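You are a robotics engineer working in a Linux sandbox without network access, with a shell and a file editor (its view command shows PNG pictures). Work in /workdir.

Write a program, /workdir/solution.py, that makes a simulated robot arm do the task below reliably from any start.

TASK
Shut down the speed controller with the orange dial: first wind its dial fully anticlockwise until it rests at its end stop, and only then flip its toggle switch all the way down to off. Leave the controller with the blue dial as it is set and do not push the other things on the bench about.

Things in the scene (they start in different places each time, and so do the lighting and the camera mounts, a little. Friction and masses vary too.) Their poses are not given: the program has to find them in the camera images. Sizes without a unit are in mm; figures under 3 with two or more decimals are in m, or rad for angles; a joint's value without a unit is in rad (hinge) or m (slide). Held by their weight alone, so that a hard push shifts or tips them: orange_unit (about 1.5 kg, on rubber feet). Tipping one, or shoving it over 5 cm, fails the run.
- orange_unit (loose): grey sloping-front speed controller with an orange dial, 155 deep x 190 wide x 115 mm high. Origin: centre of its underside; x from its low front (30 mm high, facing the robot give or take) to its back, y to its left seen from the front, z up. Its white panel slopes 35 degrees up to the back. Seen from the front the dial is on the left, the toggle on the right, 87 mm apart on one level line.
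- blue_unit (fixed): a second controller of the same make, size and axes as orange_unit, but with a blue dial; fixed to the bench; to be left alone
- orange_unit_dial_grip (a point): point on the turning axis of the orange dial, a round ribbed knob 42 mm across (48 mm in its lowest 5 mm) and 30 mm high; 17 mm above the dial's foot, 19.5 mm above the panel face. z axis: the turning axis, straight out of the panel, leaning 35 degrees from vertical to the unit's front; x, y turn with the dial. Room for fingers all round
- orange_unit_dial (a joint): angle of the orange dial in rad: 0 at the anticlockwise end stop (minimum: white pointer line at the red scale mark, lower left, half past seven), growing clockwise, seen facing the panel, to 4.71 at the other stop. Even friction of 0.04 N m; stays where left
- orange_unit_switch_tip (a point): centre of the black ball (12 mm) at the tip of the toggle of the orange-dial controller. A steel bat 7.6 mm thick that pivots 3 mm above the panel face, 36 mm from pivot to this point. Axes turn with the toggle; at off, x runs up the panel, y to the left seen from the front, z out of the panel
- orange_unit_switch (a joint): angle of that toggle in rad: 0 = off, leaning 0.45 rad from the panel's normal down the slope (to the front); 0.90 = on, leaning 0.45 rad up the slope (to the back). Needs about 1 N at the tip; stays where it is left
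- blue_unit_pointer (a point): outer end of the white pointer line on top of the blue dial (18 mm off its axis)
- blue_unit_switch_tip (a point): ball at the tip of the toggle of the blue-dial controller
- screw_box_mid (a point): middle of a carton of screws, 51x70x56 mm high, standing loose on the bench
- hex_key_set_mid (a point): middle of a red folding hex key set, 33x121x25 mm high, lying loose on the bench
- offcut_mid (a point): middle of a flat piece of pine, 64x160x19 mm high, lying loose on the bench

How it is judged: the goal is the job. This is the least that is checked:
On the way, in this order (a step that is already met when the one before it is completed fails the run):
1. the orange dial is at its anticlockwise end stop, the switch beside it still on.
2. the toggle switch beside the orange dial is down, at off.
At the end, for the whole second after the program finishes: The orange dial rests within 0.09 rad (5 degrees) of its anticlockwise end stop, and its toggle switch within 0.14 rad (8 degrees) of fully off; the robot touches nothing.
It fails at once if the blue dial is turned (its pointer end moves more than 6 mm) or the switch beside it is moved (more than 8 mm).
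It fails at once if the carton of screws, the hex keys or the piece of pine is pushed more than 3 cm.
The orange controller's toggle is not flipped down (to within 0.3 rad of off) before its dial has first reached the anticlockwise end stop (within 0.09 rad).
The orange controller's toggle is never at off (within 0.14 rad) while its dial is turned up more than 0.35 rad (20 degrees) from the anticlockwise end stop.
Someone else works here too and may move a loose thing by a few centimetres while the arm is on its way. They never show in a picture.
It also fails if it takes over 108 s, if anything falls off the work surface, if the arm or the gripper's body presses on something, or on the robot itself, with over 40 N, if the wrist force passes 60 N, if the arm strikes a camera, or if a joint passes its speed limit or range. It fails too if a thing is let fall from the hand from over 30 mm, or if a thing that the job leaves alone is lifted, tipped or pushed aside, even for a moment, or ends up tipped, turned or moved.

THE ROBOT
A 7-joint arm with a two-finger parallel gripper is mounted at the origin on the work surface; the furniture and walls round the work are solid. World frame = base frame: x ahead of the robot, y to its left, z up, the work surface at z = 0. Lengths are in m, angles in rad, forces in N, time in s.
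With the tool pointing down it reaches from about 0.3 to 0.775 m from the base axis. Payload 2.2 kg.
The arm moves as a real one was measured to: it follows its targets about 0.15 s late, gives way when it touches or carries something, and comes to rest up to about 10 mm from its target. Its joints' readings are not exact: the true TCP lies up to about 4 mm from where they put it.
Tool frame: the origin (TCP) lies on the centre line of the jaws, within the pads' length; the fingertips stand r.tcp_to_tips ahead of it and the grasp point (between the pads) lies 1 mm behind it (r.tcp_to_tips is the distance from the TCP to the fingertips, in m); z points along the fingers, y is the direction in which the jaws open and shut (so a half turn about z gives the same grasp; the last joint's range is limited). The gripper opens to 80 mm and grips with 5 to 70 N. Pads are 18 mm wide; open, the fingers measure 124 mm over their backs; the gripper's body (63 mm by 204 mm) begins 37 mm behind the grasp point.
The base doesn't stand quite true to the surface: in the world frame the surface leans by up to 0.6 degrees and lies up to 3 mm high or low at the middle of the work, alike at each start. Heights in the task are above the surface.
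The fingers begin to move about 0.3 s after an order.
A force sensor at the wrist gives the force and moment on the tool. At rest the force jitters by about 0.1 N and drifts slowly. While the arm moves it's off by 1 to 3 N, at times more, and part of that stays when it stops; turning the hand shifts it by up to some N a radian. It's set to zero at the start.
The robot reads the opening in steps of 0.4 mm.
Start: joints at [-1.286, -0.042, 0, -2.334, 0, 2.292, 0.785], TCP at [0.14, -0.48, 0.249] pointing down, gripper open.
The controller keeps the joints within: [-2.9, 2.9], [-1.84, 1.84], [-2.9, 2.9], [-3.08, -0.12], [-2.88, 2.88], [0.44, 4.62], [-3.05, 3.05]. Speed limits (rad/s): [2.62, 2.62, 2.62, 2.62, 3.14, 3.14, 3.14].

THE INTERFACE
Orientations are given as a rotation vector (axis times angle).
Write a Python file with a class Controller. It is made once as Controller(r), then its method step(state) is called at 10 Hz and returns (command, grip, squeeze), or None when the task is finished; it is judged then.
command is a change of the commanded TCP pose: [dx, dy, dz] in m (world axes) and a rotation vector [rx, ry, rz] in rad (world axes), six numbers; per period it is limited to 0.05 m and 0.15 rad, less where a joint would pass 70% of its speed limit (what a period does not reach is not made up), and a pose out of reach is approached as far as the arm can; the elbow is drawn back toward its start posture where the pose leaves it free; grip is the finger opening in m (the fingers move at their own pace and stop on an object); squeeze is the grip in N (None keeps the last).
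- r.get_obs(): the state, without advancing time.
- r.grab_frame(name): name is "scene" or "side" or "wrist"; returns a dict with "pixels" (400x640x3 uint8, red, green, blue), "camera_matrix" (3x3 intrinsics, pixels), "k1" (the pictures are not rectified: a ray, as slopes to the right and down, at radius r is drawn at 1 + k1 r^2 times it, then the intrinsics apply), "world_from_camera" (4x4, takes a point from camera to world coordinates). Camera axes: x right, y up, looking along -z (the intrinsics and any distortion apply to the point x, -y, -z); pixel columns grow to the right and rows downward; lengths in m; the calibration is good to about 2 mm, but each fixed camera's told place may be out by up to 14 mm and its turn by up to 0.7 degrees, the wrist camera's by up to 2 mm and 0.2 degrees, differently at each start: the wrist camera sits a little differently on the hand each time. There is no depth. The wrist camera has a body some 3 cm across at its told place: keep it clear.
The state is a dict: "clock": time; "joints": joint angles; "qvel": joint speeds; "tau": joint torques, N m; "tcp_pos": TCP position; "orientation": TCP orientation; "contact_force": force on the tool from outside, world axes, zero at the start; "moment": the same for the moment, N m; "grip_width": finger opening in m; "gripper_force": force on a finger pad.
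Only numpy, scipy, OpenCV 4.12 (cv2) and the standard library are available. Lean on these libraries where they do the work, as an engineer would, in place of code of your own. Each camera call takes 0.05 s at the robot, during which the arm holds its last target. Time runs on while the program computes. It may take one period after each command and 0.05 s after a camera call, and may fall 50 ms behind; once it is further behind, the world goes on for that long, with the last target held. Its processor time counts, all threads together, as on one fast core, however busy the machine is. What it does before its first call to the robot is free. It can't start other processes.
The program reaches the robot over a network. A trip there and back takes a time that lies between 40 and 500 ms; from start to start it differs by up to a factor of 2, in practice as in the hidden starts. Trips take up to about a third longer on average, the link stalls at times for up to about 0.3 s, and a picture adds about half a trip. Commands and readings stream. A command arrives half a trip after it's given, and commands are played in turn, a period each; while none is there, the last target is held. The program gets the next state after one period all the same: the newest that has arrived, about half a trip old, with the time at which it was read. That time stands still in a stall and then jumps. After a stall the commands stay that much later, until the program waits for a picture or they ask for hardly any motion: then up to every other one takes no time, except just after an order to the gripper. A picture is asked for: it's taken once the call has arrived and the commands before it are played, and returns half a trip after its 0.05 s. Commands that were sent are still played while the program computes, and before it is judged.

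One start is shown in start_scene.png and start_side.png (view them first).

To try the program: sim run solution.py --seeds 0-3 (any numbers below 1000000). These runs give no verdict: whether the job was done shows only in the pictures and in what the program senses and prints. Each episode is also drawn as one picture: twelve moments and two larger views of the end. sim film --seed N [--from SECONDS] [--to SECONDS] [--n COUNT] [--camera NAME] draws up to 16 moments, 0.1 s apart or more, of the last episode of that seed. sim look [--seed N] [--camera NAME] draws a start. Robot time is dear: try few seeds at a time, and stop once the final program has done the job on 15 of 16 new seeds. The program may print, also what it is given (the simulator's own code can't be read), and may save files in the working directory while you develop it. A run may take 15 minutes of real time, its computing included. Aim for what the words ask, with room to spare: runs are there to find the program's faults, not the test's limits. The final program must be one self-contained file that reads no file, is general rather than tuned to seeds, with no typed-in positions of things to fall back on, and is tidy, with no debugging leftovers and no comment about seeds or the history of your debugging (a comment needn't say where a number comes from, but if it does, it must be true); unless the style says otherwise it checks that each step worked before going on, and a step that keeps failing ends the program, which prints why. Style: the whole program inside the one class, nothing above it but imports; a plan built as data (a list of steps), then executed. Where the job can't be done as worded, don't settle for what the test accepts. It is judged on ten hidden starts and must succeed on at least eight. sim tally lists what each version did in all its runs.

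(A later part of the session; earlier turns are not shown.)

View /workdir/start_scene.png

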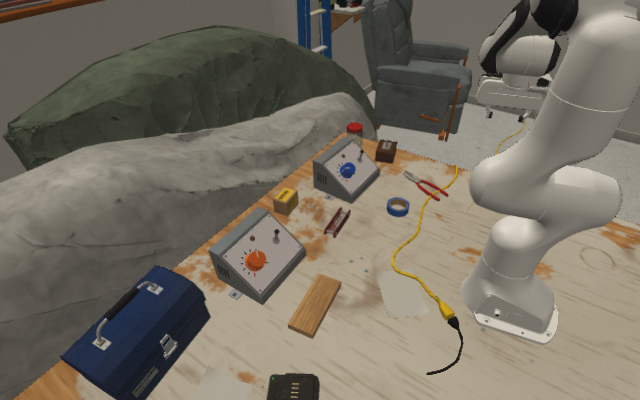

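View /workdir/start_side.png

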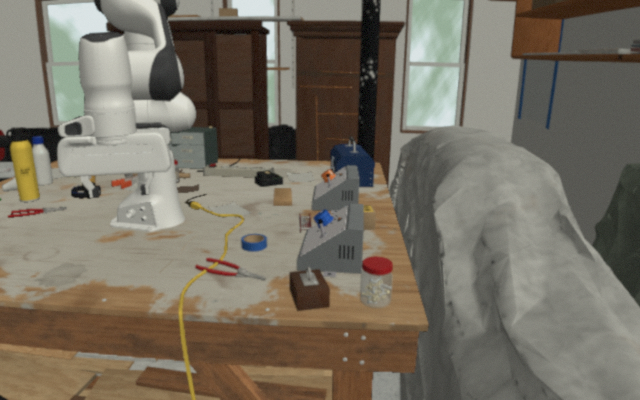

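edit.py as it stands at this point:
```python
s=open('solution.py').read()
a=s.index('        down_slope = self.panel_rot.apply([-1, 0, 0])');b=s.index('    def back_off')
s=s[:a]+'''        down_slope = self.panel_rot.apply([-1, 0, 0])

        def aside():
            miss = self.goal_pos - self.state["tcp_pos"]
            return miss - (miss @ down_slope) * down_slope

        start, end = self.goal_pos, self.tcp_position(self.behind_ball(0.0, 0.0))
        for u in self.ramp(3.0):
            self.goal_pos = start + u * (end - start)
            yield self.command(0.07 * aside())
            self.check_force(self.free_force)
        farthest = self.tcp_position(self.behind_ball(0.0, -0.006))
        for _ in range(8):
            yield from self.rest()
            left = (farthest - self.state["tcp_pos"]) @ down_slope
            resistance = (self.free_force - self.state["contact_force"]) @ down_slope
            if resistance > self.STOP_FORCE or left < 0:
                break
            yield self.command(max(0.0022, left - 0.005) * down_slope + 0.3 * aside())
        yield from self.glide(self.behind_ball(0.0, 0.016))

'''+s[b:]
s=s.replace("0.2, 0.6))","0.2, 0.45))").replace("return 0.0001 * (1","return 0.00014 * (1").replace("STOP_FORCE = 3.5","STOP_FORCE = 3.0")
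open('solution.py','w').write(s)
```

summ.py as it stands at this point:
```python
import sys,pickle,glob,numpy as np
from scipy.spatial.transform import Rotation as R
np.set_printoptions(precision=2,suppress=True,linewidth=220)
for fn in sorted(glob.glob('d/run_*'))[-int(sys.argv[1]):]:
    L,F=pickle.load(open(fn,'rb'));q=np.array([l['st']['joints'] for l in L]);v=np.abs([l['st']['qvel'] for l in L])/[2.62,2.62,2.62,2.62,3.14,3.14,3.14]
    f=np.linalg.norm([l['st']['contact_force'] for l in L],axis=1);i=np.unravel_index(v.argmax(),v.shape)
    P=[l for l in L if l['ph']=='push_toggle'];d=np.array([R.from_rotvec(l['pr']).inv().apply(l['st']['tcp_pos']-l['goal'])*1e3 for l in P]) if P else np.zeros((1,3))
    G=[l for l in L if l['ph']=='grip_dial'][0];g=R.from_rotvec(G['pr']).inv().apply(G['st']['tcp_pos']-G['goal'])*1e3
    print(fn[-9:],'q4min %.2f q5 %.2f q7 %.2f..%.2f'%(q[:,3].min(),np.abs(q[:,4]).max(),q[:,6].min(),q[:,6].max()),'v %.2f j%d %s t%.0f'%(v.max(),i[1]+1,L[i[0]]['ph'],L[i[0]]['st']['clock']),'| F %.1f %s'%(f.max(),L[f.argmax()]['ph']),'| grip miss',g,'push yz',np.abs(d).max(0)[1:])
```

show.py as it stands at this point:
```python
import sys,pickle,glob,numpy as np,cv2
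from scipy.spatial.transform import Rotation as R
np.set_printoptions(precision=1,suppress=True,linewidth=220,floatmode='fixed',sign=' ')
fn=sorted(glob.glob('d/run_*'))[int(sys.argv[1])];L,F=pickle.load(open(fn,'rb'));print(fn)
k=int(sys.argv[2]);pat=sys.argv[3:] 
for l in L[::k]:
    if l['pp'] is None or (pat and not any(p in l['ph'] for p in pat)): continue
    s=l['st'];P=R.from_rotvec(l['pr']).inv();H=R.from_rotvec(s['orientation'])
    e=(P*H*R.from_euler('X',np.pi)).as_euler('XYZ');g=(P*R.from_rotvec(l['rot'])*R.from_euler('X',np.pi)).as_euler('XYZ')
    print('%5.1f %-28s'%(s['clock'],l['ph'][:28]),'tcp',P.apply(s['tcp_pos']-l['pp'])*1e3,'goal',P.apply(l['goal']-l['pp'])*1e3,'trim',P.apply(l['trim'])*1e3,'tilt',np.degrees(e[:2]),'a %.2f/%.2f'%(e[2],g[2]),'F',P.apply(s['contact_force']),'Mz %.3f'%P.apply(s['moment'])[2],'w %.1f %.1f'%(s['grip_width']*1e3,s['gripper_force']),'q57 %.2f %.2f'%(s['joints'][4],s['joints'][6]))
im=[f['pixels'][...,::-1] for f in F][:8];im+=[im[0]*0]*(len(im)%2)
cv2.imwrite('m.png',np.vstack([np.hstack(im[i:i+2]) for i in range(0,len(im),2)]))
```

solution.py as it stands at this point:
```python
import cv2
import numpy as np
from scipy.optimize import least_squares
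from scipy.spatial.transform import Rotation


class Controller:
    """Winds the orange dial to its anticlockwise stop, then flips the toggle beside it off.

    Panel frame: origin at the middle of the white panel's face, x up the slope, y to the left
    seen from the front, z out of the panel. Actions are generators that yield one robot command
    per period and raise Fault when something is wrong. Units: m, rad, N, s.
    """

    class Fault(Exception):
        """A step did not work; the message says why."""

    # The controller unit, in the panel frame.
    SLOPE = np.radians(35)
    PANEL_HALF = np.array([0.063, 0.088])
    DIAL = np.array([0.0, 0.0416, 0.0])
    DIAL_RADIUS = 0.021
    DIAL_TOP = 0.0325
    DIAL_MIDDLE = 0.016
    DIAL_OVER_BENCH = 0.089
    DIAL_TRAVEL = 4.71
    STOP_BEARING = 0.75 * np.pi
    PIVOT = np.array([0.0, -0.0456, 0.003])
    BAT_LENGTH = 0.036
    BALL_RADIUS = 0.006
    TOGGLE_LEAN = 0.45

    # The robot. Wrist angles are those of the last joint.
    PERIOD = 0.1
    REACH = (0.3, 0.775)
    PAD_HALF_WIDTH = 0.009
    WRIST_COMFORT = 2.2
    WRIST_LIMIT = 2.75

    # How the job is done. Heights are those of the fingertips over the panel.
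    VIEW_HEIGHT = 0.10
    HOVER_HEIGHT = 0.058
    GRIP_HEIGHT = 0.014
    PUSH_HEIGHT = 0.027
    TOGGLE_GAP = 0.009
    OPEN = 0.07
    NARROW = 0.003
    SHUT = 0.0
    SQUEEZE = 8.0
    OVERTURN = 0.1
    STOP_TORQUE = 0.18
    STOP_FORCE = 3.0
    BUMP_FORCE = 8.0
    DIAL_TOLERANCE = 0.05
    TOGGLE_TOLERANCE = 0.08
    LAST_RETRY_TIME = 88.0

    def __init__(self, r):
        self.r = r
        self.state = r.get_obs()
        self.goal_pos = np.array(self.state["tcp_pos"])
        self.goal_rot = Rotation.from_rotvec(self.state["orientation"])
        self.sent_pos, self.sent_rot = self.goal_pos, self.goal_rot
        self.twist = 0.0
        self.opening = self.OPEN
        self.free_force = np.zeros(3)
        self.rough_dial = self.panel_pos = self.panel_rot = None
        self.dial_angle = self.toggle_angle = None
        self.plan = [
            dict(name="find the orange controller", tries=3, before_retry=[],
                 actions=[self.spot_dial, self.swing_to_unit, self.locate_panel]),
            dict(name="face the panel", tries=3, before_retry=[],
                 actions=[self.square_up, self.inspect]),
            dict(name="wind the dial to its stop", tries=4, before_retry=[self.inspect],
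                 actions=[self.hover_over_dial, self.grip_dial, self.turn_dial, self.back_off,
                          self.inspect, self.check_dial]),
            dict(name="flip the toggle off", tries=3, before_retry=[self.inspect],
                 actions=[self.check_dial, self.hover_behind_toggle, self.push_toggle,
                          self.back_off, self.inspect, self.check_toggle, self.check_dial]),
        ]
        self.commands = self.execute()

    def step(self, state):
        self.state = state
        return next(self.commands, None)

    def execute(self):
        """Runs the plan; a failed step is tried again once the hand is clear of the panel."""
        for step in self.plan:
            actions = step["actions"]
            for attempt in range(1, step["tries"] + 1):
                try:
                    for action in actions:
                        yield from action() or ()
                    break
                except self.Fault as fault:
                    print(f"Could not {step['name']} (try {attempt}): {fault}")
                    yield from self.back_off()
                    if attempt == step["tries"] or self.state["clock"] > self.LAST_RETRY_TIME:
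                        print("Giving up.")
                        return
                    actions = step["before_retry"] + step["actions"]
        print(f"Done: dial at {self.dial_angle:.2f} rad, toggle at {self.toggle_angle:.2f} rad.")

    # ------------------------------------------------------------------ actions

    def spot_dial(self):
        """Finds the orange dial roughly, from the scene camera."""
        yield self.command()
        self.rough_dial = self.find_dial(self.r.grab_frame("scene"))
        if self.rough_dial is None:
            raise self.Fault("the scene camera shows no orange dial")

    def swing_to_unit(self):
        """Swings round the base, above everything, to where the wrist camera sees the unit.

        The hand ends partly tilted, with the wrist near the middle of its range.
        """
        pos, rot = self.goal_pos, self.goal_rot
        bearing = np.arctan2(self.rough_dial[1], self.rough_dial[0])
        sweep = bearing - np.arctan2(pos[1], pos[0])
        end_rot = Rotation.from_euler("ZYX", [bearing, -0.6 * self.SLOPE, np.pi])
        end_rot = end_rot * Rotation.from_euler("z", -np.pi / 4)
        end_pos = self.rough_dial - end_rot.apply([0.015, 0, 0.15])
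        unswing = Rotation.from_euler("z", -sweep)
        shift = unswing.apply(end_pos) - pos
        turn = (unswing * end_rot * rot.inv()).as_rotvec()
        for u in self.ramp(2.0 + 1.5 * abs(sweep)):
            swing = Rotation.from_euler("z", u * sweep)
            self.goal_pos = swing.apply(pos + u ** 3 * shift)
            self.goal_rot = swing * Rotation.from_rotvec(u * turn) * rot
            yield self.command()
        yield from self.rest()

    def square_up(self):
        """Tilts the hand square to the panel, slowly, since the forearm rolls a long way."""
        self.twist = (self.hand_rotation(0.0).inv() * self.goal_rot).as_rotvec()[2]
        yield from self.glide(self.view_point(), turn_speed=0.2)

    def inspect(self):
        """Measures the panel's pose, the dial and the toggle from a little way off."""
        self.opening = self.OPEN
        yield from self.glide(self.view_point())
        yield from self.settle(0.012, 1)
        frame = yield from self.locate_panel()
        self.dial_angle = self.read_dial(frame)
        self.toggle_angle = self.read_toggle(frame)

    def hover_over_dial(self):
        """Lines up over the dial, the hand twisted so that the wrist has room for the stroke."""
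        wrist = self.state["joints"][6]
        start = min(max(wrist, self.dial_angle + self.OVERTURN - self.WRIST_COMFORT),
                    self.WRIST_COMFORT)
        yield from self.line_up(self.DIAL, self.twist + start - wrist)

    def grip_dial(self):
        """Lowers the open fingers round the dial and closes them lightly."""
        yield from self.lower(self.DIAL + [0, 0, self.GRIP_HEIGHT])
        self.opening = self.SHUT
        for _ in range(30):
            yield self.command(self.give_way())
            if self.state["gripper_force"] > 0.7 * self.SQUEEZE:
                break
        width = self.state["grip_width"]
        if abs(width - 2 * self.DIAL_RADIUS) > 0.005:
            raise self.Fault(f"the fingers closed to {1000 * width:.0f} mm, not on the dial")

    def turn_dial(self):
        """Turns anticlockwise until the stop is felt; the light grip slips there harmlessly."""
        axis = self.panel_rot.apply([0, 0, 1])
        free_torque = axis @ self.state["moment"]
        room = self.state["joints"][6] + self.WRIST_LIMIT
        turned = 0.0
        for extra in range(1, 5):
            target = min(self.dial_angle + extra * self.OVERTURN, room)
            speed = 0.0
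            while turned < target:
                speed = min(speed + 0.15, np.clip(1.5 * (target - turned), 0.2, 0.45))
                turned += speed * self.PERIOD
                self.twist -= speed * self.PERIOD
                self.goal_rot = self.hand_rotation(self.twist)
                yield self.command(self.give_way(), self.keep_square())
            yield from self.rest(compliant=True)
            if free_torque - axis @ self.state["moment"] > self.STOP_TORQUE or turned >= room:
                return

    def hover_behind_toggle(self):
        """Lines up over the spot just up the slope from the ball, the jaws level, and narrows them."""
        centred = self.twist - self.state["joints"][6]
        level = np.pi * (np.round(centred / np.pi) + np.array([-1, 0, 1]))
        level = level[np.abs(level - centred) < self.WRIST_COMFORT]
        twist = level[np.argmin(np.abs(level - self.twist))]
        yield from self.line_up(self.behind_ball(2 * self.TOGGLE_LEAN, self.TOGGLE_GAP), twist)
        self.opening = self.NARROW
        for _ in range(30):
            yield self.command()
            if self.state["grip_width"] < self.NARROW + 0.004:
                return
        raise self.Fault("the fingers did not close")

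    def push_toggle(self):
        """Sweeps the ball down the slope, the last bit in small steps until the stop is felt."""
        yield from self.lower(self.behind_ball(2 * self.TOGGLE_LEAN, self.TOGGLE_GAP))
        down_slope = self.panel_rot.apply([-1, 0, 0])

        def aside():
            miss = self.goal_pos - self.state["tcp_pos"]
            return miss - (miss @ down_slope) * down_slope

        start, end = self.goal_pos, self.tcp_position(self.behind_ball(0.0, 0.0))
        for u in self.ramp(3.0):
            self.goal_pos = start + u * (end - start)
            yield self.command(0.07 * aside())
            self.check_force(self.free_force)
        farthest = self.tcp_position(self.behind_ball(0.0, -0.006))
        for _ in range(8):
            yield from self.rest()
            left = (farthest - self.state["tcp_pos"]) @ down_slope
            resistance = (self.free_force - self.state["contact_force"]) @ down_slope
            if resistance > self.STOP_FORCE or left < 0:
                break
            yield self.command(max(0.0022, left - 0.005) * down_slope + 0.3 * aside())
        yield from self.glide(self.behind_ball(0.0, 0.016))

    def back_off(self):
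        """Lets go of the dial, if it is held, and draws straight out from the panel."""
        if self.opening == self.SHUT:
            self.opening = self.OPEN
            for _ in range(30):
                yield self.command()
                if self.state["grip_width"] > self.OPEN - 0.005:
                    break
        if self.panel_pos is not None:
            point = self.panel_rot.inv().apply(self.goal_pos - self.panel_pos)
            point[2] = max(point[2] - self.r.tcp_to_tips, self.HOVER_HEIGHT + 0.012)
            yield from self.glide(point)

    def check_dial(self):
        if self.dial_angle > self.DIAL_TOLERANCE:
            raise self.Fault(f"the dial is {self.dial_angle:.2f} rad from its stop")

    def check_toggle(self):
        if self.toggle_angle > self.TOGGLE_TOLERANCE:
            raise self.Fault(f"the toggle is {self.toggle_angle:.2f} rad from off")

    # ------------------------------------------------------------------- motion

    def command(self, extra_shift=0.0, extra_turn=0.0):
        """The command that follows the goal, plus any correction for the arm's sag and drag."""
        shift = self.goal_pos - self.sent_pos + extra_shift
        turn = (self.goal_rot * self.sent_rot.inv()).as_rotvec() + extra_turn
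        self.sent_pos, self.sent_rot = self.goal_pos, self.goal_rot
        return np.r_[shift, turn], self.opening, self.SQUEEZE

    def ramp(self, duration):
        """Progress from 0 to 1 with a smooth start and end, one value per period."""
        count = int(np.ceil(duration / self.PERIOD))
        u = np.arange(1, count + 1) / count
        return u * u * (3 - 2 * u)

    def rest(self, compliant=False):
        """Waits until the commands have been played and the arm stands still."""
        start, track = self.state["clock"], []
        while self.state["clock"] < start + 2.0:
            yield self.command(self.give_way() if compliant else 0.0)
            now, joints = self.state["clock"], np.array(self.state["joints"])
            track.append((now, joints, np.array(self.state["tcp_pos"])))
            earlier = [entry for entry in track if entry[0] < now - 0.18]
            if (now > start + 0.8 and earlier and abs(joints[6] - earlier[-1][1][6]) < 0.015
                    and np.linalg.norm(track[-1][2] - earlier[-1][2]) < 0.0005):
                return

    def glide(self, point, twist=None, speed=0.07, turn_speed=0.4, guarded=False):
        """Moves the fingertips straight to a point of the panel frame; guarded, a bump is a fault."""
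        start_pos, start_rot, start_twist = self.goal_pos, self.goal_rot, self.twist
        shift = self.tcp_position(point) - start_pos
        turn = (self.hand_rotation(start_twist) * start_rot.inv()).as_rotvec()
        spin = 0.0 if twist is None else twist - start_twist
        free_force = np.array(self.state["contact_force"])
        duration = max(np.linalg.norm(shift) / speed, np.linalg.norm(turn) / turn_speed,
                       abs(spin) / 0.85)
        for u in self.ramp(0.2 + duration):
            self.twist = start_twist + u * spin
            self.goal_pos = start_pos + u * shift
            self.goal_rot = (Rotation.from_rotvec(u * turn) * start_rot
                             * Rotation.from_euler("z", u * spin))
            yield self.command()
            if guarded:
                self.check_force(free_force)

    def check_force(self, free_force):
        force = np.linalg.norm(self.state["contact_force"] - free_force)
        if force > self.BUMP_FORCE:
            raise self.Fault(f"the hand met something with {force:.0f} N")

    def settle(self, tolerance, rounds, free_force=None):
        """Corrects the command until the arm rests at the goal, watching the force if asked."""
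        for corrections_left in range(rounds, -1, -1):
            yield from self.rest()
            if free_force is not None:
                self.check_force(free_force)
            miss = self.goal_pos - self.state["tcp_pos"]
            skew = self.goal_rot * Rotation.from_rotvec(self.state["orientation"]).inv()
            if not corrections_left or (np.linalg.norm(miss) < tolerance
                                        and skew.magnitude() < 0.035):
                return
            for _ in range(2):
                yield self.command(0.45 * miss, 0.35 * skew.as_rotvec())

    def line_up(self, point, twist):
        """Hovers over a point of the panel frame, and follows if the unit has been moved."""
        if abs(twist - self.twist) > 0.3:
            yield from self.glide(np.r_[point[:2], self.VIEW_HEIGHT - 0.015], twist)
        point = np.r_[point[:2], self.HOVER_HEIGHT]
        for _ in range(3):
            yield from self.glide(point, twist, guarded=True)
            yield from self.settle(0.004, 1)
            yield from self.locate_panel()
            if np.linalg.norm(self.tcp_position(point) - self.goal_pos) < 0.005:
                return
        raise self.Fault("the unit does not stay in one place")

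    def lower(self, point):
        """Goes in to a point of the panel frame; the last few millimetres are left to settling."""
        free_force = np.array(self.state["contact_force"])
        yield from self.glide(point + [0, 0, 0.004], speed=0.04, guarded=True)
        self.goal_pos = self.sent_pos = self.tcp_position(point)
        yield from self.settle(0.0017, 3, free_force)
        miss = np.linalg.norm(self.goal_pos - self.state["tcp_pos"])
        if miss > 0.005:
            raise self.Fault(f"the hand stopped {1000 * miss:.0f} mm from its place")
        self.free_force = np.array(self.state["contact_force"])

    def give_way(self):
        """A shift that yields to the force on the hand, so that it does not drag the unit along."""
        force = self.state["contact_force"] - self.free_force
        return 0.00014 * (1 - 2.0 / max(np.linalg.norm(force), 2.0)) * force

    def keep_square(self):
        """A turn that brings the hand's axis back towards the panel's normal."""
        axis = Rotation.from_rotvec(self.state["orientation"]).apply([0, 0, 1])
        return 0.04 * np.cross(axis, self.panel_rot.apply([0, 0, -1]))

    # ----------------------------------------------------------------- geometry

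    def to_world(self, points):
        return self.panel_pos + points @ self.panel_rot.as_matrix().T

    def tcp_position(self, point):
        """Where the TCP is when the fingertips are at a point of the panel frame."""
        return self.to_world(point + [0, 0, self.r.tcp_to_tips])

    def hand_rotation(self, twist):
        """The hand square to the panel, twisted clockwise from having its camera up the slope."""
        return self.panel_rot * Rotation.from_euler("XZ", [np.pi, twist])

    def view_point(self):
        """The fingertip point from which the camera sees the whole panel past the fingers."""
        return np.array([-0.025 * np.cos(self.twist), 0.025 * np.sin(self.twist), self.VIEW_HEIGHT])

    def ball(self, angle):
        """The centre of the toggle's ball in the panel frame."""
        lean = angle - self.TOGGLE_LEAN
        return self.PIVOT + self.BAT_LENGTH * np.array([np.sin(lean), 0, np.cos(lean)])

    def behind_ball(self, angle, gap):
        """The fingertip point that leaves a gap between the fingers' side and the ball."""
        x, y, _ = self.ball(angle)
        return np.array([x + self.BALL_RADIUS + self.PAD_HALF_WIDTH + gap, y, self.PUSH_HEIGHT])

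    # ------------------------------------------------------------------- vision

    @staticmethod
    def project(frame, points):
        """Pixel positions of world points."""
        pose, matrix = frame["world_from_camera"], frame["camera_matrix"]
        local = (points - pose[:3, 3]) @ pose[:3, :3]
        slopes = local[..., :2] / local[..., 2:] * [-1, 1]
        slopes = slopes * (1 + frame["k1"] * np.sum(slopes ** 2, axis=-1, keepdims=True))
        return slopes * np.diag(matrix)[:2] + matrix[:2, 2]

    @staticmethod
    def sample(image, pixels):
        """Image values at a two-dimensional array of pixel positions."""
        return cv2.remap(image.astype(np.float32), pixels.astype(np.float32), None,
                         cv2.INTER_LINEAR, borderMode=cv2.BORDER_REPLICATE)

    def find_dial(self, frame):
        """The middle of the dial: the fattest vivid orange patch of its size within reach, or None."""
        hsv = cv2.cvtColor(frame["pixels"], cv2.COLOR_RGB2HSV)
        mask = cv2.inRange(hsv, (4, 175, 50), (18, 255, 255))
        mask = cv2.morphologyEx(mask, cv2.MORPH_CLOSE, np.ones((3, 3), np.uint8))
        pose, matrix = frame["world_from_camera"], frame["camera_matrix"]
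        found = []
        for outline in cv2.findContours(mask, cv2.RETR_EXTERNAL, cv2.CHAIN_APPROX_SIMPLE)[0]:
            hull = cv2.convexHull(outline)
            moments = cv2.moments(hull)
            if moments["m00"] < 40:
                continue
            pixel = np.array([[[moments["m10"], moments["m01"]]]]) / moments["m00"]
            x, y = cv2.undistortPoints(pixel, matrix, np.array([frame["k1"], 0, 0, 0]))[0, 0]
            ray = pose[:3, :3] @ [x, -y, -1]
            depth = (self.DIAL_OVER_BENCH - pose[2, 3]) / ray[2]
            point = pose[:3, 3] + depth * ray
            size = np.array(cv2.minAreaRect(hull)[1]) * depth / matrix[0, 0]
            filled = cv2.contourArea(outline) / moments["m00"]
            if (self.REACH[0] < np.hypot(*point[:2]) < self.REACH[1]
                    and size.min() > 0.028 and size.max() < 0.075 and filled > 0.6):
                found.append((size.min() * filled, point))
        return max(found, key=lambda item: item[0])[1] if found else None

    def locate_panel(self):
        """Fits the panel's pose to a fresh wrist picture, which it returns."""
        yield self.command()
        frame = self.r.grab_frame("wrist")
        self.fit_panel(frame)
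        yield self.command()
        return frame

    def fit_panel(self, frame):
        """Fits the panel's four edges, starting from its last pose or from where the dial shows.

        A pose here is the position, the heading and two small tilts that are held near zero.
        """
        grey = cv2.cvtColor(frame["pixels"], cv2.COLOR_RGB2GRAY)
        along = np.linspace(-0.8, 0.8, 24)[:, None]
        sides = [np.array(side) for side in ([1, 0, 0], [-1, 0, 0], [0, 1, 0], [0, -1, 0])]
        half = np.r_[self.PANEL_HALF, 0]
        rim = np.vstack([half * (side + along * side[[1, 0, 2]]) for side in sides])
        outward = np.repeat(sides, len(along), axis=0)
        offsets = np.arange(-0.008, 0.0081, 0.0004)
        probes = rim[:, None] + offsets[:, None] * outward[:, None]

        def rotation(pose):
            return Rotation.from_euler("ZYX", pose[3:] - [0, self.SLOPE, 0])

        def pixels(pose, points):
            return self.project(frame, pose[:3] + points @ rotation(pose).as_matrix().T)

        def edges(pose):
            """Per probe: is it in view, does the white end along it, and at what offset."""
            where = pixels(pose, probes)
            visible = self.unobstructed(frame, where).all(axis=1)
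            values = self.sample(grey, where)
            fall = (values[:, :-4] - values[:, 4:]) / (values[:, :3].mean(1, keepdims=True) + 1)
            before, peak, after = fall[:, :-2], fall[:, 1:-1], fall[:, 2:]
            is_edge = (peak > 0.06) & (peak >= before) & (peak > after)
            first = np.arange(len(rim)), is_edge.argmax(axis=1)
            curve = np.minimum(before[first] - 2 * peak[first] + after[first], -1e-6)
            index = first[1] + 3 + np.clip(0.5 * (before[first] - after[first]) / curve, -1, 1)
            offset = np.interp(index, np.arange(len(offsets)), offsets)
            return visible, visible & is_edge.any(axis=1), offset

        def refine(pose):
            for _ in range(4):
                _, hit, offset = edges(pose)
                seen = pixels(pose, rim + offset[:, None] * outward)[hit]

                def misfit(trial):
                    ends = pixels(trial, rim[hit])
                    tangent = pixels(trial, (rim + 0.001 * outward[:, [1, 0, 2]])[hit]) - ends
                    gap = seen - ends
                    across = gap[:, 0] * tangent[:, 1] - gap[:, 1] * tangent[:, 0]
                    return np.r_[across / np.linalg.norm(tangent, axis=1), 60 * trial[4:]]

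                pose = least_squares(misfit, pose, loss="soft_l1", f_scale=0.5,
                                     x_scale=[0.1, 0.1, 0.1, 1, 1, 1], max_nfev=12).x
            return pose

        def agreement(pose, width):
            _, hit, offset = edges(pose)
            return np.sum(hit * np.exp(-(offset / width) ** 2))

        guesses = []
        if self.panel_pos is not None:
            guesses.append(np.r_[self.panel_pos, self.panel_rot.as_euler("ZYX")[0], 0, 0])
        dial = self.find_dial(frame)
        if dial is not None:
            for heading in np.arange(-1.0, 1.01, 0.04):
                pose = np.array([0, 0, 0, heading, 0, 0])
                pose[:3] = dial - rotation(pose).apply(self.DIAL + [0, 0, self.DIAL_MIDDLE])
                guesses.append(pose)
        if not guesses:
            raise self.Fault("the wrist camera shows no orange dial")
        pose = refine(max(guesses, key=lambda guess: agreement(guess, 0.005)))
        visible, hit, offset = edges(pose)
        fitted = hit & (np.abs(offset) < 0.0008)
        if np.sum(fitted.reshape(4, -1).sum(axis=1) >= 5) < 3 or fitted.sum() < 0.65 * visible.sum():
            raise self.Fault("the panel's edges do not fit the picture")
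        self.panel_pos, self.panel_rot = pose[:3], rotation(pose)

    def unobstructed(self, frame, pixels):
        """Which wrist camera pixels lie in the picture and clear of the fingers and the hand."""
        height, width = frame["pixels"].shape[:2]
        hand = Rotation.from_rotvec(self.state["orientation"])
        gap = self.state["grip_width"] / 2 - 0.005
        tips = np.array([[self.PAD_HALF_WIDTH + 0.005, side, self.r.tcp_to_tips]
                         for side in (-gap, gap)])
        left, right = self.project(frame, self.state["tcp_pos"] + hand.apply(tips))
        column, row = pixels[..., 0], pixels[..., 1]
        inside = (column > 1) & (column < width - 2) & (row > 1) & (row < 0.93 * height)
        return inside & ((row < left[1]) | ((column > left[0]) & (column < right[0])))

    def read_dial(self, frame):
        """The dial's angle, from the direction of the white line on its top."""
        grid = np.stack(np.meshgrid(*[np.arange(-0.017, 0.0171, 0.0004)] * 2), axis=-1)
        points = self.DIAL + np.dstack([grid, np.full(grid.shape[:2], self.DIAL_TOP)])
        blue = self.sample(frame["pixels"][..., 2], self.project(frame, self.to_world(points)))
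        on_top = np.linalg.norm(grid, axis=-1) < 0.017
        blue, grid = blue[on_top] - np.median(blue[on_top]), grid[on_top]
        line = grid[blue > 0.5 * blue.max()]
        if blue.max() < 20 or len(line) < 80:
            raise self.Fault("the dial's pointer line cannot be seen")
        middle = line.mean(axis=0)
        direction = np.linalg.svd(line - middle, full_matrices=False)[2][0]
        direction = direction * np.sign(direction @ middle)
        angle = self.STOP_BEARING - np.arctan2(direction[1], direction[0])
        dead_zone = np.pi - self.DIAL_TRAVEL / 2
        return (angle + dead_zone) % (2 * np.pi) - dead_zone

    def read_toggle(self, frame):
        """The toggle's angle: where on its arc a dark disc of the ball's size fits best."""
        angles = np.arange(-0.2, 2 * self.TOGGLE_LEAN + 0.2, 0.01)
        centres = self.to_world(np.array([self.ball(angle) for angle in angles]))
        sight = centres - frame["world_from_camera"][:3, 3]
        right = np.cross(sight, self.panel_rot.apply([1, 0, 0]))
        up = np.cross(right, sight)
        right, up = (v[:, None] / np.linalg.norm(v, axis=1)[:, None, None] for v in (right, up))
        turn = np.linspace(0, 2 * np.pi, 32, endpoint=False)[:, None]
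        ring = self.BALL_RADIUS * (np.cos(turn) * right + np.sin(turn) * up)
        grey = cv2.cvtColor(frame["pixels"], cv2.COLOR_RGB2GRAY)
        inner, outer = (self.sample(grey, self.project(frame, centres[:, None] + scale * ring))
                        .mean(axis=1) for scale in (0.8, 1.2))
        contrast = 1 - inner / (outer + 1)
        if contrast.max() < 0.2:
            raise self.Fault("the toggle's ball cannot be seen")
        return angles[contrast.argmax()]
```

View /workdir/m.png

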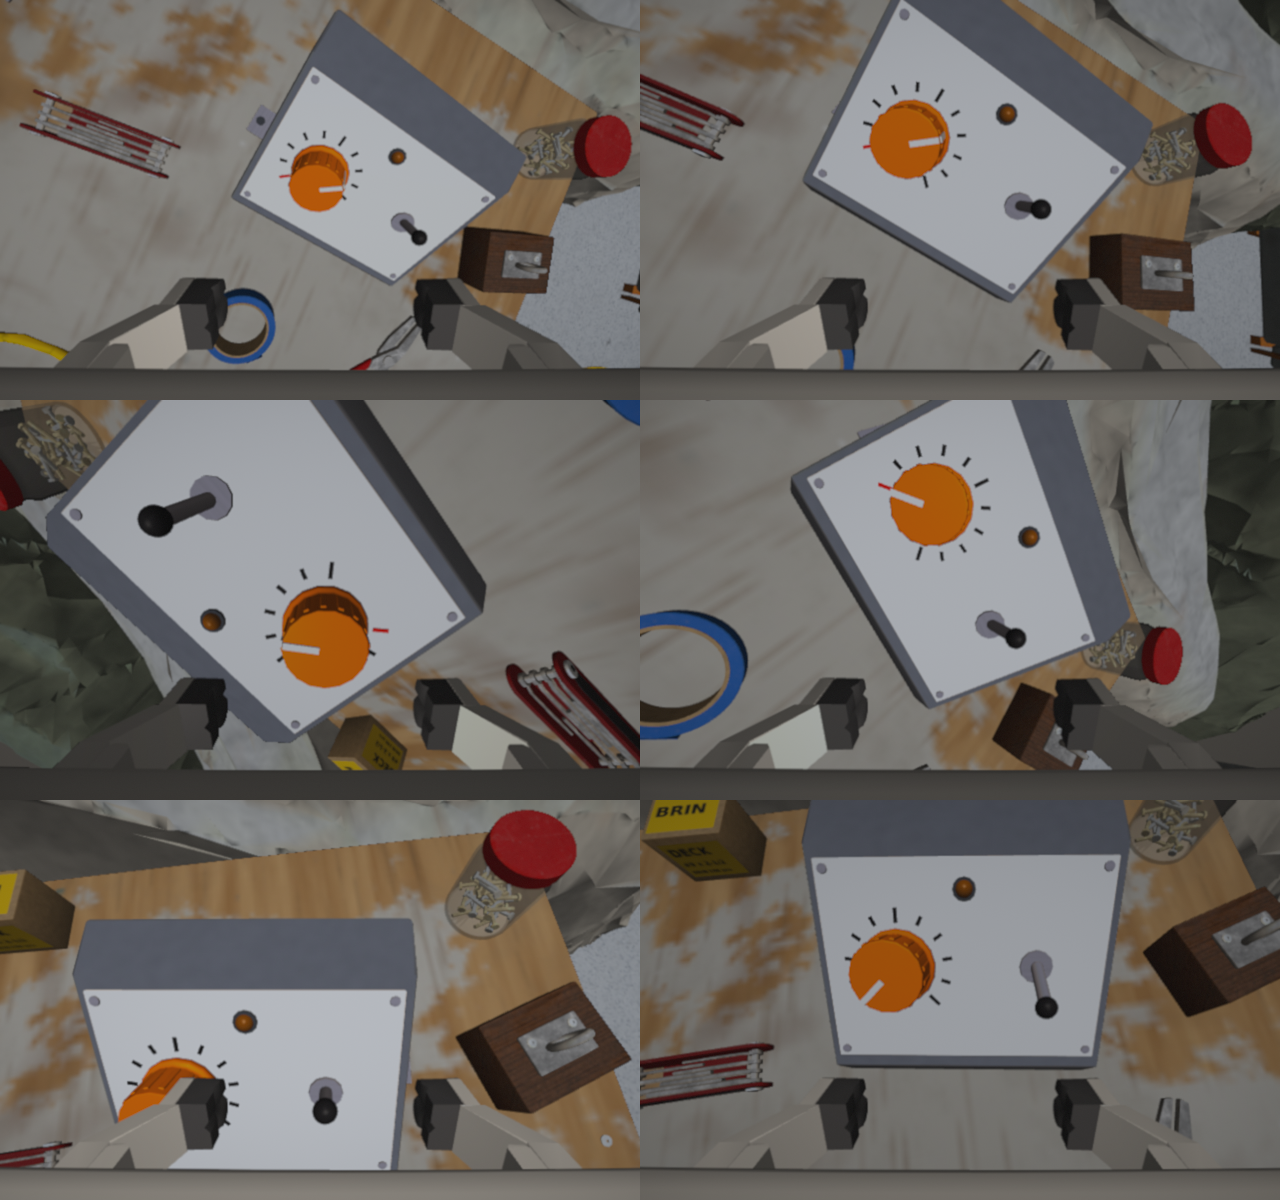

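```bash
cd /workdir; cat > edit.py <<'E'
s=open('solution.py').read()
def rep(a,b):
    global s
    assert s.count(a)==1,a
    s=s.replace(a,b)
rep("self.view_point(), turn_speed=0.2)","self.view_point(), speed=0.02, turn_speed=0.14)")
rep("STOP_TORQUE = 0.18","STOP_TORQUE = 0.13")
rep("    DIAL_TOLERANCE =","    JAM_FORCE = 16.0\n    DIAL_TOLERANCE =")
rep("LAST_RETRY_TIME = 88.0","DEADLINE = 98.0")
rep("""                    for action in actions:
""","""                    for action in actions:
                        if self.state["clock"] > self.DEADLINE:
                            raise self.Fault("time has run out")
""")
rep("> self.LAST_RETRY_TIME","> self.DEADLINE")
rep("""self.keep_square())
""","""self.keep_square())
                self.check_force(self.free_force, self.JAM_FORCE)
""")
rep("def check_force(self, free_force):","def check_force(self, free_force, limit=BUMP_FORCE):")
rep("if force > self.BUMP_FORCE:","if force > limit:")
rep("Lines up over the spot just up the slope from the ball, the jaws level, and narrows them.","Lines up just up the slope from the ball, the jaws level, and narrows them.")
rep("Moves the fingertips straight to a point of the panel frame; guarded, a bump is a fault.","Takes the fingertips straight to a panel-frame point; if guarded, a bump is a fault.")
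rep('''            now, joints = self.state["clock"], np.array(self.state["joints"])
            track.append((now, joints, np.array(self.state["tcp_pos"])))
            earlier = [entry for entry in track if entry[0] < now - 0.18]
            if (now > start + 0.8 and earlier and abs(joints[6] - earlier[-1][1][6]) < 0.015
                    and np.linalg.norm(track[-1][2] - earlier[-1][2]) < 0.0005):
                return
''','''            now, pos, wrist = self.state["clock"], self.state["tcp_pos"], self.state["joints"][6]
            track.append((now, np.array(pos), wrist))
            earlier = [entry for entry in track if entry[0] < now - 0.18]
            if now > start + 0.8 and earlier:
                _, old_pos, old_wrist = earlier[-1]
                if np.linalg.norm(pos - old_pos) < 0.0005 and abs(wrist - old_wrist) < 0.015:
                    return
''')
open('solution.py','w').write(s)
E
python3 edit.py; cat > fake.txt <<'E'
B2=Controller
class Controller(B2):
    def line_up(s,point,twist):
        s.n=getattr(s,'n',0)+1
        if s.n<=2: s.panel_pos=s.panel_pos+np.array([[.02,.028,0],[-.02,-.028,0]][s.n-1]);print('fake move')
        yield from B2.line_up(s,point,twist)
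E
cat solution.py wrap.txt fake.txt > dev2.py; sim run dev2.py --seeds 7-8; python3 summ.py 2
```

```text
seed 7: ran (66.23 s)
  peaks (forces smoothed over 0.04 s; joint_speed as a share of its limit): {'wrist_N': 12.71, 'joint_speed': 0.69}
  printed:
    5.1 [ 0.5142 -0.1833  0.0814] [-0.1539 -0.6073 -0.0082] dial 2.350 tog 0.84 [-0.41 -0.23  0.15 -2.76  0.13  2.87 -0.12]
    12.1 [ 0.5133 -0.1844  0.0789] [-0.1515 -0.6054 -0.0138] dial 2.340 tog 0.84 [ 1.4  -0.31 -1.76 -2.77  0.52  3.45 -0.77]
    fake move
    17.4 [ 0.515  -0.1845  0.0799] [-0.1524 -0.6145 -0.0042] dial 2.358 tog 0.84 [ 2.05 -0.51 -2.08 -2.56  0.91  3.66  0.03]
    20.0 [ 0.5146 -0.1849  0.0794] [-0.1511 -0.6087 -0.0065] dial 2.340 tog 0.84 [ 1.93 -0.51 -2.06 -2.61  0.79  3.66  0.06]
    37.4 [ 0.5106 -0.1846  0.0784] [-0.1349 -0.6132 -0.0147] dial -0.002 tog 0.85 [ 1.52 -0.33 -1.84 -2.68  0.6   3.43 -2.29]
    fake move
    43.6 [ 0.5118 -0.1855  0.0794] [-0.1341 -0.6046 -0.0221] dial 0.004 tog 0.85 [ 1.64 -0.41 -2.06 -2.53  0.65  3.34 -0.34]
    47.7 [ 0.5126 -0.1857  0.0793] [-0.1371 -0.606  -0.0098] the dial's pointer line cannot be seen [ 1.84 -0.38 -2.18 -2.51  0.61  3.37 -0.2 ]
    63.8 [ 0.5117 -0.1845  0.0788] [-0.1346 -0.6029 -0.0143] dial -0.000 tog -0.02 [ 1.5  -0.43 -1.82 -2.8   0.58  3.59 -0.14]
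    Done: dial at -0.00 rad, toggle at -0.02 rad.
    d/run_17992242869.pkl
seed 8: ran (66.83 s)
  peaks (forces smoothed over 0.04 s; joint_speed as a share of its limit): {'wrist_N': 9.75, 'joint_speed': 0.4}
  printed:
    6.2 [0.5171 0.2359 0.077 ] [ 0.1779 -0.6015 -0.0049] dial 2.361 tog 0.83 [ 0.12 -0.08  0.35 -2.57  0.08  2.84 -0.08]
    12.0 [0.5174 0.2349 0.076 ] [ 0.1797 -0.6098 -0.0099] dial 2.374 tog 0.84 [ 0.21  0.11  0.07 -2.47 -1.95  3.07  1.76]
    fake move
    Could not wind the dial to its stop (try 1): the panel's edges do not fit the picture
    20.2 [0.5176 0.2354 0.0759] [ 0.1792 -0.6083 -0.0107] dial 2.365 tog 0.84 [ 0.3   0.21  0.04 -2.37 -1.81  3.01  1.66]
    fake move
    22.7 [0.5171 0.2356 0.0758] [ 0.1795 -0.6153 -0.0121] dial 2.364 tog 0.66 [ 0.25  0.23  0.14 -2.39 -1.95  2.97  1.83]
    25.0 [0.5173 0.236  0.0759] [ 0.1801 -0.6104 -0.0155] dial 2.372 tog 0.84 [ 0.23  0.29  0.2  -2.32 -1.88  2.94  1.79]
    41.9 [0.5172 0.2346 0.0757] [ 0.1819 -0.6151 -0.013 ] dial 0.008 tog 0.83 [ 0.25  0.13  0.11 -2.43 -1.61  3.01 -0.99]
    47.5 [0.5174 0.234  0.0751] [ 0.1829 -0.612  -0.0163] dial 0.007 tog 0.81 [-0.02  0.27  0.24 -2.29 -1.88  3.07 -0.49]
    64.4 [0.5172 0.2343 0.0754] [ 0.1827 -0.6152 -0.0108] dial 0.004 tog 0.00 [ 0.03  0.14  0.29 -2.41 -1.7   3.01 -0.56]
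    Done: dial at 0.00 rad, toggle at 0.00 rad.
    d/run_17992242879.pkl
seed 7 drawn, picture: /workdir/pics/film_12_7.png
seed 8 drawn, picture: /workdir/pics/film_12_8.png
2 run
42869.pkl q4min -2.80 q5 1.05 q7 -2.42..0.79 v 0.69 j1 square_up/glide t9 | F 13.8 turn_dial | grip miss [0.12 0.02 0.56] push yz [1.42 3.04]
42879.pkl q4min -2.64 q5 2.17 q7 -0.99..1.83 v 0.40 j5 square_up/glide t10 | F 9.9 turn_dial | grip miss [-0.01 -0.67  0.38] push yz [1.2 1.9]
```

```bash
cd /workdir; python3 show.py -2 3 turn | cut -c1-210; python3 - <<'E'
import pickle,glob,numpy as np
np.set_printoptions(precision=2,suppress=True,linewidth=200)
L,F=pickle.load(open(sorted(glob.glob('/workdir/d/run_*'))[-2],'rb'))
for l in L[40:340:6]: print('%.1f'%l['st']['clock'],l['ph'][:20],l['st']['joints'],(l['st']['tcp_pos']-l['goal'])*1e3)
E
```

View /workdir/pics/film_12_7.png

```text
d/run_17992242869.pkl
 25.4 turn_dial                    tcp [  0.2  41.8  22.2] goal [  0.0  41.6  22.0] trim [ 3.0 -0.5 -6.4] tilt [ 0.1 -0.0] a -0.29/-0.25 F [-0.8  0.9  2.2] Mz -0.030 w 41.6 8.0 q57 0.76 0.00
 25.7 turn_dial                    tcp [  0.2  41.8  22.2] goal [  0.0  41.6  22.0] trim [ 3.0 -0.5 -6.4] tilt [ 0.1 -0.0] a -0.29/-0.11 F [-0.6  0.9  2.1] Mz -0.028 w 41.6 8.0 q57 0.76 0.00
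 26.0 turn_dial                    tcp [  0.3  41.8  22.2] goal [  0.0  41.6  22.0] trim [ 2.9 -0.5 -6.2] tilt [ 0.1 -0.0] a -0.26/0.02 F [-2.6  1.3  3.5] Mz -0.060 w 41.6 8.0 q57 0.76 -0.04
 26.3 turn_dial                    tcp [  0.3  42.0  22.0] goal [  0.0  41.6  22.0] trim [ 2.2 -0.3 -2.8] tilt [ 0.0 -0.3] a -0.15/0.16 F [-3.4  0.5 13.0] Mz -0.056 w 41.6 8.0 q57 0.74 -0.12
 26.6 turn_dial                    tcp [  0.3  42.2  22.0] goal [  0.0  41.6  22.0] trim [ 1.6  0.1  1.5] tilt [-0.0 -0.6] a -0.02/0.29 F [-2.1  1.0 12.1] Mz -0.055 w 41.6 8.0 q57 0.71 -0.22
 26.9 turn_dial                    tcp [  0.3  42.3  22.2] goal [  0.0  41.6  22.0] trim [ 1.1  0.4  4.1] tilt [-0.1 -0.9] a 0.10/0.43 F [-1.4  0.9  6.3] Mz -0.057 w 41.6 8.0 q57 0.69 -0.31
 27.2 turn_dial                    tcp [  0.2  42.5  22.3] goal [  0.0  41.6  22.0] trim [ 1.0  0.4  4.4] tilt [ 0.1 -1.1] a 0.23/0.56 F [-1.5  0.6 -0.6] Mz -0.035 w 41.6 8.0 q57 0.67 -0.42
 27.5 turn_dial                    tcp [  0.2  42.6  22.4] goal [  0.0  41.6  22.0] trim [ 0.9  0.6  3.7] tilt [ 0.2 -1.2] a 0.35/0.70 F [-2.0  1.2 -3.5] Mz -0.038 w 41.6 8.0 q57 0.65 -0.53
 27.8 turn_dial                    tcp [  0.1  42.8  22.4] goal [  0.0  41.6  22.0] trim [ 0.8  0.7  2.6] tilt [ 0.5 -1.1] a 0.48/0.83 F [-1.2  0.9 -3.7] Mz -0.027 w 41.6 8.0 q57 0.64 -0.65
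 28.1 turn_dial                    tcp [  0.0  43.0  22.4] goal [  0.0  41.6  22.0] trim [ 0.6  0.9  1.7] tilt [ 0.6 -1.0] a 0.61/0.97 F [-2.0  1.0 -2.3] Mz -0.025 w 41.6 8.0 q57 0.63 -0.77
 28.4 turn_dial                    tcp [-0.1 43.2 22.4] goal [  0.0  41.6  22.0] trim [ 0.5  1.0  1.5] tilt [ 0.6 -0.8] a 0.75/1.10 F [-1.6  1.1 -1.1] Mz -0.018 w 41.6 8.0 q57 0.63 -0.89
 28.7 turn_dial                    tcp [-0.3 43.3 22.3] goal [  0.0  41.6  22.0] trim [ 0.5  1.0  1.5] tilt [ 0.5 -0.7] a 0.88/1.24 F [-2.5  0.1 -0.4] Mz -0.025 w 41.6 8.0 q57 0.62 -1.02
 29.0 turn_dial                    tcp [-0.4 43.4 22.3] goal [  0.0  41.6  22.0] trim [ 0.5  1.0  1.5] tilt [ 0.5 -0.5] a 1.02/1.37 F [-2.2 -0.3  0.8] Mz -0.013 w 41.6 8.0 q57 0.62 -1.15
 29.3 turn_dial                    tcp [-0.6 43.5 22.3] goal [  0.0  41.6  22.0] trim [ 0.5  1.0  1.5] tilt [ 0.5 -0.3] a 1.15/1.51 F [-2.2  0.8  0.4] Mz -0.010 w 41.6 8.0 q57 0.62 -1.28
 29.6 turn_dial                    tcp [-0.8 43.6 22.3] goal [  0.0  41.6  22.0] trim [ 0.5  1.0  1.5] tilt [ 0.4 -0.2] a 1.29/1.64 F [-2.3  0.2  0.7] Mz -0.013 w 41.6 8.0 q57 0.62 -1.41
 29.9 turn_dial                    tcp [-1.0 43.6 22.3] goal [  0.0  41.6  22.0] trim [ 0.5  1.0  1.5] tilt [ 0.4 -0.1] a 1.42/1.78 F [-2.4  0.2 -0.3] Mz -0.006 w 41.6 8.0 q57 0.62 -1.54
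 30.2 turn_dial                    tcp [-1.2 43.6 22.3] goal [  0.0  41.6  22.0] trim [ 0.5  1.0  1.5] tilt [ 0.4 -0.0] a 1.56/1.91 F [-2.5  0.3  0.7] Mz -0.010 w 41.6 8.0 q57 0.62 -1.68
 30.5 turn_dial                    tcp [-1.4 43.6 22.3] goal [  0.0  41.6  22.0] trim [ 0.5  1.0  1.5] tilt [ 0.3  0.0] a 1.69/2.00 F [-2.1  0.0  0.9] Mz -0.008 w 41.6 8.0 q57 0.62 -1.80
 30.8 turn_dial                    tcp [-1.6 43.5 22.3] goal [  0.0  41.6  22.0] trim [ 0.5  1.0  1.5] tilt [ 0.3  0.1] a 1.83/2.06 F [-2.6 -0.3  0.7] Mz -0.005 w 41.6 8.0 q57 0.62 -1.94
 31.1 turn_dial                    tcp [-1.7 43.5 22.3] goal [  0.0  41.6  22.0] trim [ 0.4  1.0  1.4] tilt [ 0.3  0.1] a 1.94/2.12 F [-3.0 -0.7 -0.3] Mz -0.004 w 41.6 8.0 q57 0.62 -2.05
 31.4 turn_dial/rest               tcp [-1.8 43.6 22.4] goal [  0.0  41.6  22.0] trim [ 0.0  0.8  1.5] tilt [ 0.3  0.1] a 2.02/2.16 F [-3.4 -1.4  1.5] Mz 0.003 w 41.6 8.0 q57 0.62 -2.13
 31.6 turn_dial/rest               tcp [-2.0 43.4 22.4] goal [  0.0  41.6  22.0] trim [ 0.0  0.8  1.5] tilt [ 0.3  0.1] a 2.07/2.16 F [-1.1 -0.3 -1.5] Mz -0.209 w 41.6 8.0 q57 0.63 -2.18
 32.0 turn_dial/rest               tcp [-1.7 43.0 22.6] goal [  0.0  41.6  22.0] trim [-0.0  0.6  0.5] tilt [ 0.1  0.2] a 2.13/2.16 F [-0.8 -1.0 -4.3] Mz -0.282 w 41.6 8.0 q57 0.64 -2.26
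 32.2 turn_dial/rest               tcp [-2.7 42.6 23.5] goal [  0.0  41.6  22.0] trim [-0.4  0.1 -1.2] tilt [-0.1  0.5] a 2.15/2.16 F [-2.5 -1.6 -6.3] Mz -0.185 w 41.6 8.0 q57 0.66 -2.29
 32.6 turn_dial/rest               tcp [-3.6 42.5 24.2] goal [  0.0  41.6  22.0] trim [-0.9 -0.2 -2.9] tilt [ 0.0  0.7] a 2.16/2.16 F [-2.6 -1.2 -4.6] Mz -0.189 w 41.6 8.0 q57 0.69 -2.33
4.4 swing_to_unit/rest [-0.48 -0.22  0.21 -2.74  0.13  2.85 -0.08] [  2.53 -11.5   -3.56]
5.0 locate_panel [-0.42 -0.23  0.16 -2.76  0.13  2.87 -0.12] [ 1.21 -1.96 -4.34]
6.3 square_up/glide [-0.38 -0.23  0.12 -2.76  0.13  2.87 -0.12] [ 1.13  0.63 -2.23]
6.9 square_up/glide [-0.36 -0.23  0.1  -2.77  0.13  2.88 -0.12] [-0.19  5.82  3.9 ]
7.5 square_up/glide [-0.33 -0.23  0.05 -2.79  0.13  2.93 -0.13] [-4.13 10.09 11.72]
8.1 square_up/glide [-0.27 -0.19 -0.02 -2.8   0.17  3.   -0.2 ] [-4.79 13.12 14.88]
8.7 square_up/glide [-0.06 -0.14 -0.22 -2.8   0.39  3.11 -0.41] [-5.38 14.11 14.64]
9.2 square_up/glide [ 0.54 -0.12 -0.76 -2.76  0.86  3.18 -0.85] [-7.28 15.37 13.9 ]
9.9 square_up/glide [ 1.26 -0.16 -1.49 -2.73  0.91  3.31 -0.99] [-2.92  5.18 12.52]
10.5 square_up/glide [ 1.35 -0.27 -1.65 -2.76  0.68  3.4  -0.86] [-4.04  2.5   6.98]
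11.1 inspect/settle/rest [ 1.4  -0.31 -1.73 -2.77  0.58  3.44 -0.81] [-3.63 -1.58  1.82]
11.7 inspect/settle/rest [ 1.4  -0.31 -1.75 -2.77  0.54  3.45 -0.78] [-3.03 -1.65  0.83]
13.0 hover_over_dial/line [ 1.41 -0.31 -1.76 -2.78  0.5   3.45 -0.75] [-4.86 -4.76  0.56]
13.6 hover_over_dial/line [ 1.43 -0.31 -1.77 -2.78  0.5   3.46 -0.7 ] [-26.13 -36.16   2.62]
14.2 hover_over_dial/line [ 1.61 -0.32 -1.82 -2.74  0.69  3.5  -0.43] [-32.07 -40.34   5.38]
14.8 hover_over_dial/line [ 1.84 -0.38 -1.89 -2.66  0.91  3.58 -0.08] [-20.78  -3.36  21.27]
15.4 hover_over_dial/line [ 1.96 -0.42 -1.99 -2.61  0.94  3.6   0.02] [-15.13   1.27  16.9 ]
16.0 hover_over_dial/line [ 2.02 -0.49 -2.06 -2.58  0.92  3.64  0.02] [-6.12  0.8   2.38]
16.6 hover_over_dial/line [ 2.03 -0.49 -2.06 -2.58  0.92  3.64  0.02] [-5.97  0.65  1.97]
17.2 hover_over_dial/line [ 2.05 -0.51 -2.08 -2.56  0.91  3.66  0.03] [-1.14 -0.2   0.76]
18.5 hover_over_dial/line [ 2.05 -0.51 -2.08 -2.56  0.91  3.66  0.03] [10.53 17.02  0.28]
19.1 hover_over_dial/line [ 2.   -0.51 -2.08 -2.58  0.86  3.66  0.03] [11.23  8.65 -1.77]
19.7 hover_over_dial/line [ 1.93 -0.51 -2.06 -2.61  0.79  3.66  0.05] [ 2.92 -2.45 -1.03]
21.0 grip_dial/lower/glid [ 1.93 -0.51 -2.06 -2.61  0.79  3.66  0.06] [ 0.31 -1.12  3.65]
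21.6 grip_dial/lower/glid [ 1.93 -0.51 -2.06 -2.61  0.78  3.66  0.06] [-14.21   1.59  23.24]
22.2 grip_dial/lower/sett [ 1.99 -0.58 -2.12 -2.56  0.76  3.67  0.06] [-11.06   2.57  16.57]
22.8 grip_dial/lower/sett [ 2.02 -0.63 -2.15 -2.53  0.76  3.7   0.03] [-3.14  1.35  5.26]
23.4 grip_dial/lower/sett [ 2.02 -0.64 -2.15 -2.53  0.76  3.7   0.03] [-2.94  0.98  5.06]
24.0 grip_dial/lower/sett [ 2.02 -0.67 -2.16 -2.51  0.76  3.72  0.01] [-0.29  0.18  0.43]
24.6 grip_dial [ 2.02 -0.67 -2.16 -2.51  0.76  3.72  0.  ] [-0.2  -0.07  0.49]
25.2 grip_dial [ 2.02 -0.67 -2.16 -2.51  0.76  3.72  0.  ] [-0.08 -0.19  0.24]
25.8 turn_dial [ 2.02 -0.67 -2.16 -2.51  0.76  3.72 -0.  ] [0.09 0.13 0.31]
26.4 turn_dial [ 2.03 -0.67 -2.17 -2.52  0.73  3.73 -0.15] [0.32 0.46 0.15]
27.0 turn_dial [ 2.04 -0.65 -2.19 -2.53  0.68  3.73 -0.34] [0.24 0.77 0.32]
27.6 turn_dial [ 2.05 -0.65 -2.21 -2.54  0.65  3.72 -0.56] [0.09 1.09 0.43]
28.2 turn_dial [ 2.06 -0.63 -2.22 -2.54  0.63  3.71 -0.81] [0.   1.44 0.31]
28.8 turn_dial [ 2.08 -0.61 -2.24 -2.54  0.62  3.7  -1.06] [-0.17  1.78  0.09]
29.4 turn_dial [ 2.09 -0.6  -2.25 -2.54  0.62  3.69 -1.33] [-0.41  2.02 -0.11]
30.0 turn_dial [ 2.1  -0.6  -2.26 -2.54  0.62  3.68 -1.58] [-0.72  2.16 -0.33]
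30.6 turn_dial [ 2.11 -0.59 -2.27 -2.54  0.62  3.68 -1.86] [-1.07  2.19 -0.57]
31.2 turn_dial [ 2.11 -0.59 -2.27 -2.54  0.62  3.68 -2.08] [-1.31  2.16 -0.72]
31.8 turn_dial/rest [ 2.11 -0.59 -2.27 -2.54  0.63  3.68 -2.22] [-1.43  1.78 -0.69]
32.3 turn_dial/rest [ 2.1  -0.59 -2.25 -2.54  0.67  3.68 -2.31] [-3.45  1.47 -0.22]
33.0 back_off [ 2.08 -0.61 -2.23 -2.54  0.7   3.68 -2.35] [-3.99  1.55 -0.36]
33.5 back_off [ 2.06 -0.61 -2.21 -2.53  0.72  3.68 -2.38] [-3.87  1.69 -0.52]
34.2 back_off/glide [ 2.05 -0.62 -2.2  -2.53  0.73  3.68 -2.41] [ 12.67  -0.67 -23.41]
34.8 inspect/glide [ 2.   -0.62 -2.14 -2.54  0.76  3.68 -2.42] [ 25.86  -0.98 -37.01]
35.4 inspect/glide [ 1.87 -0.49 -2.   -2.64  0.78  3.65 -2.4 ] [ 12.39  31.76 -22.8 ]
36.0 inspect/glide [ 1.75 -0.42 -1.95 -2.64  0.76  3.56 -2.39] [ 13.33  30.76 -23.57]
36.6 inspect/settle/rest [ 1.54 -0.34 -1.85 -2.66  0.67  3.44 -2.36] [ 3.63 -1.89 -4.35]
```

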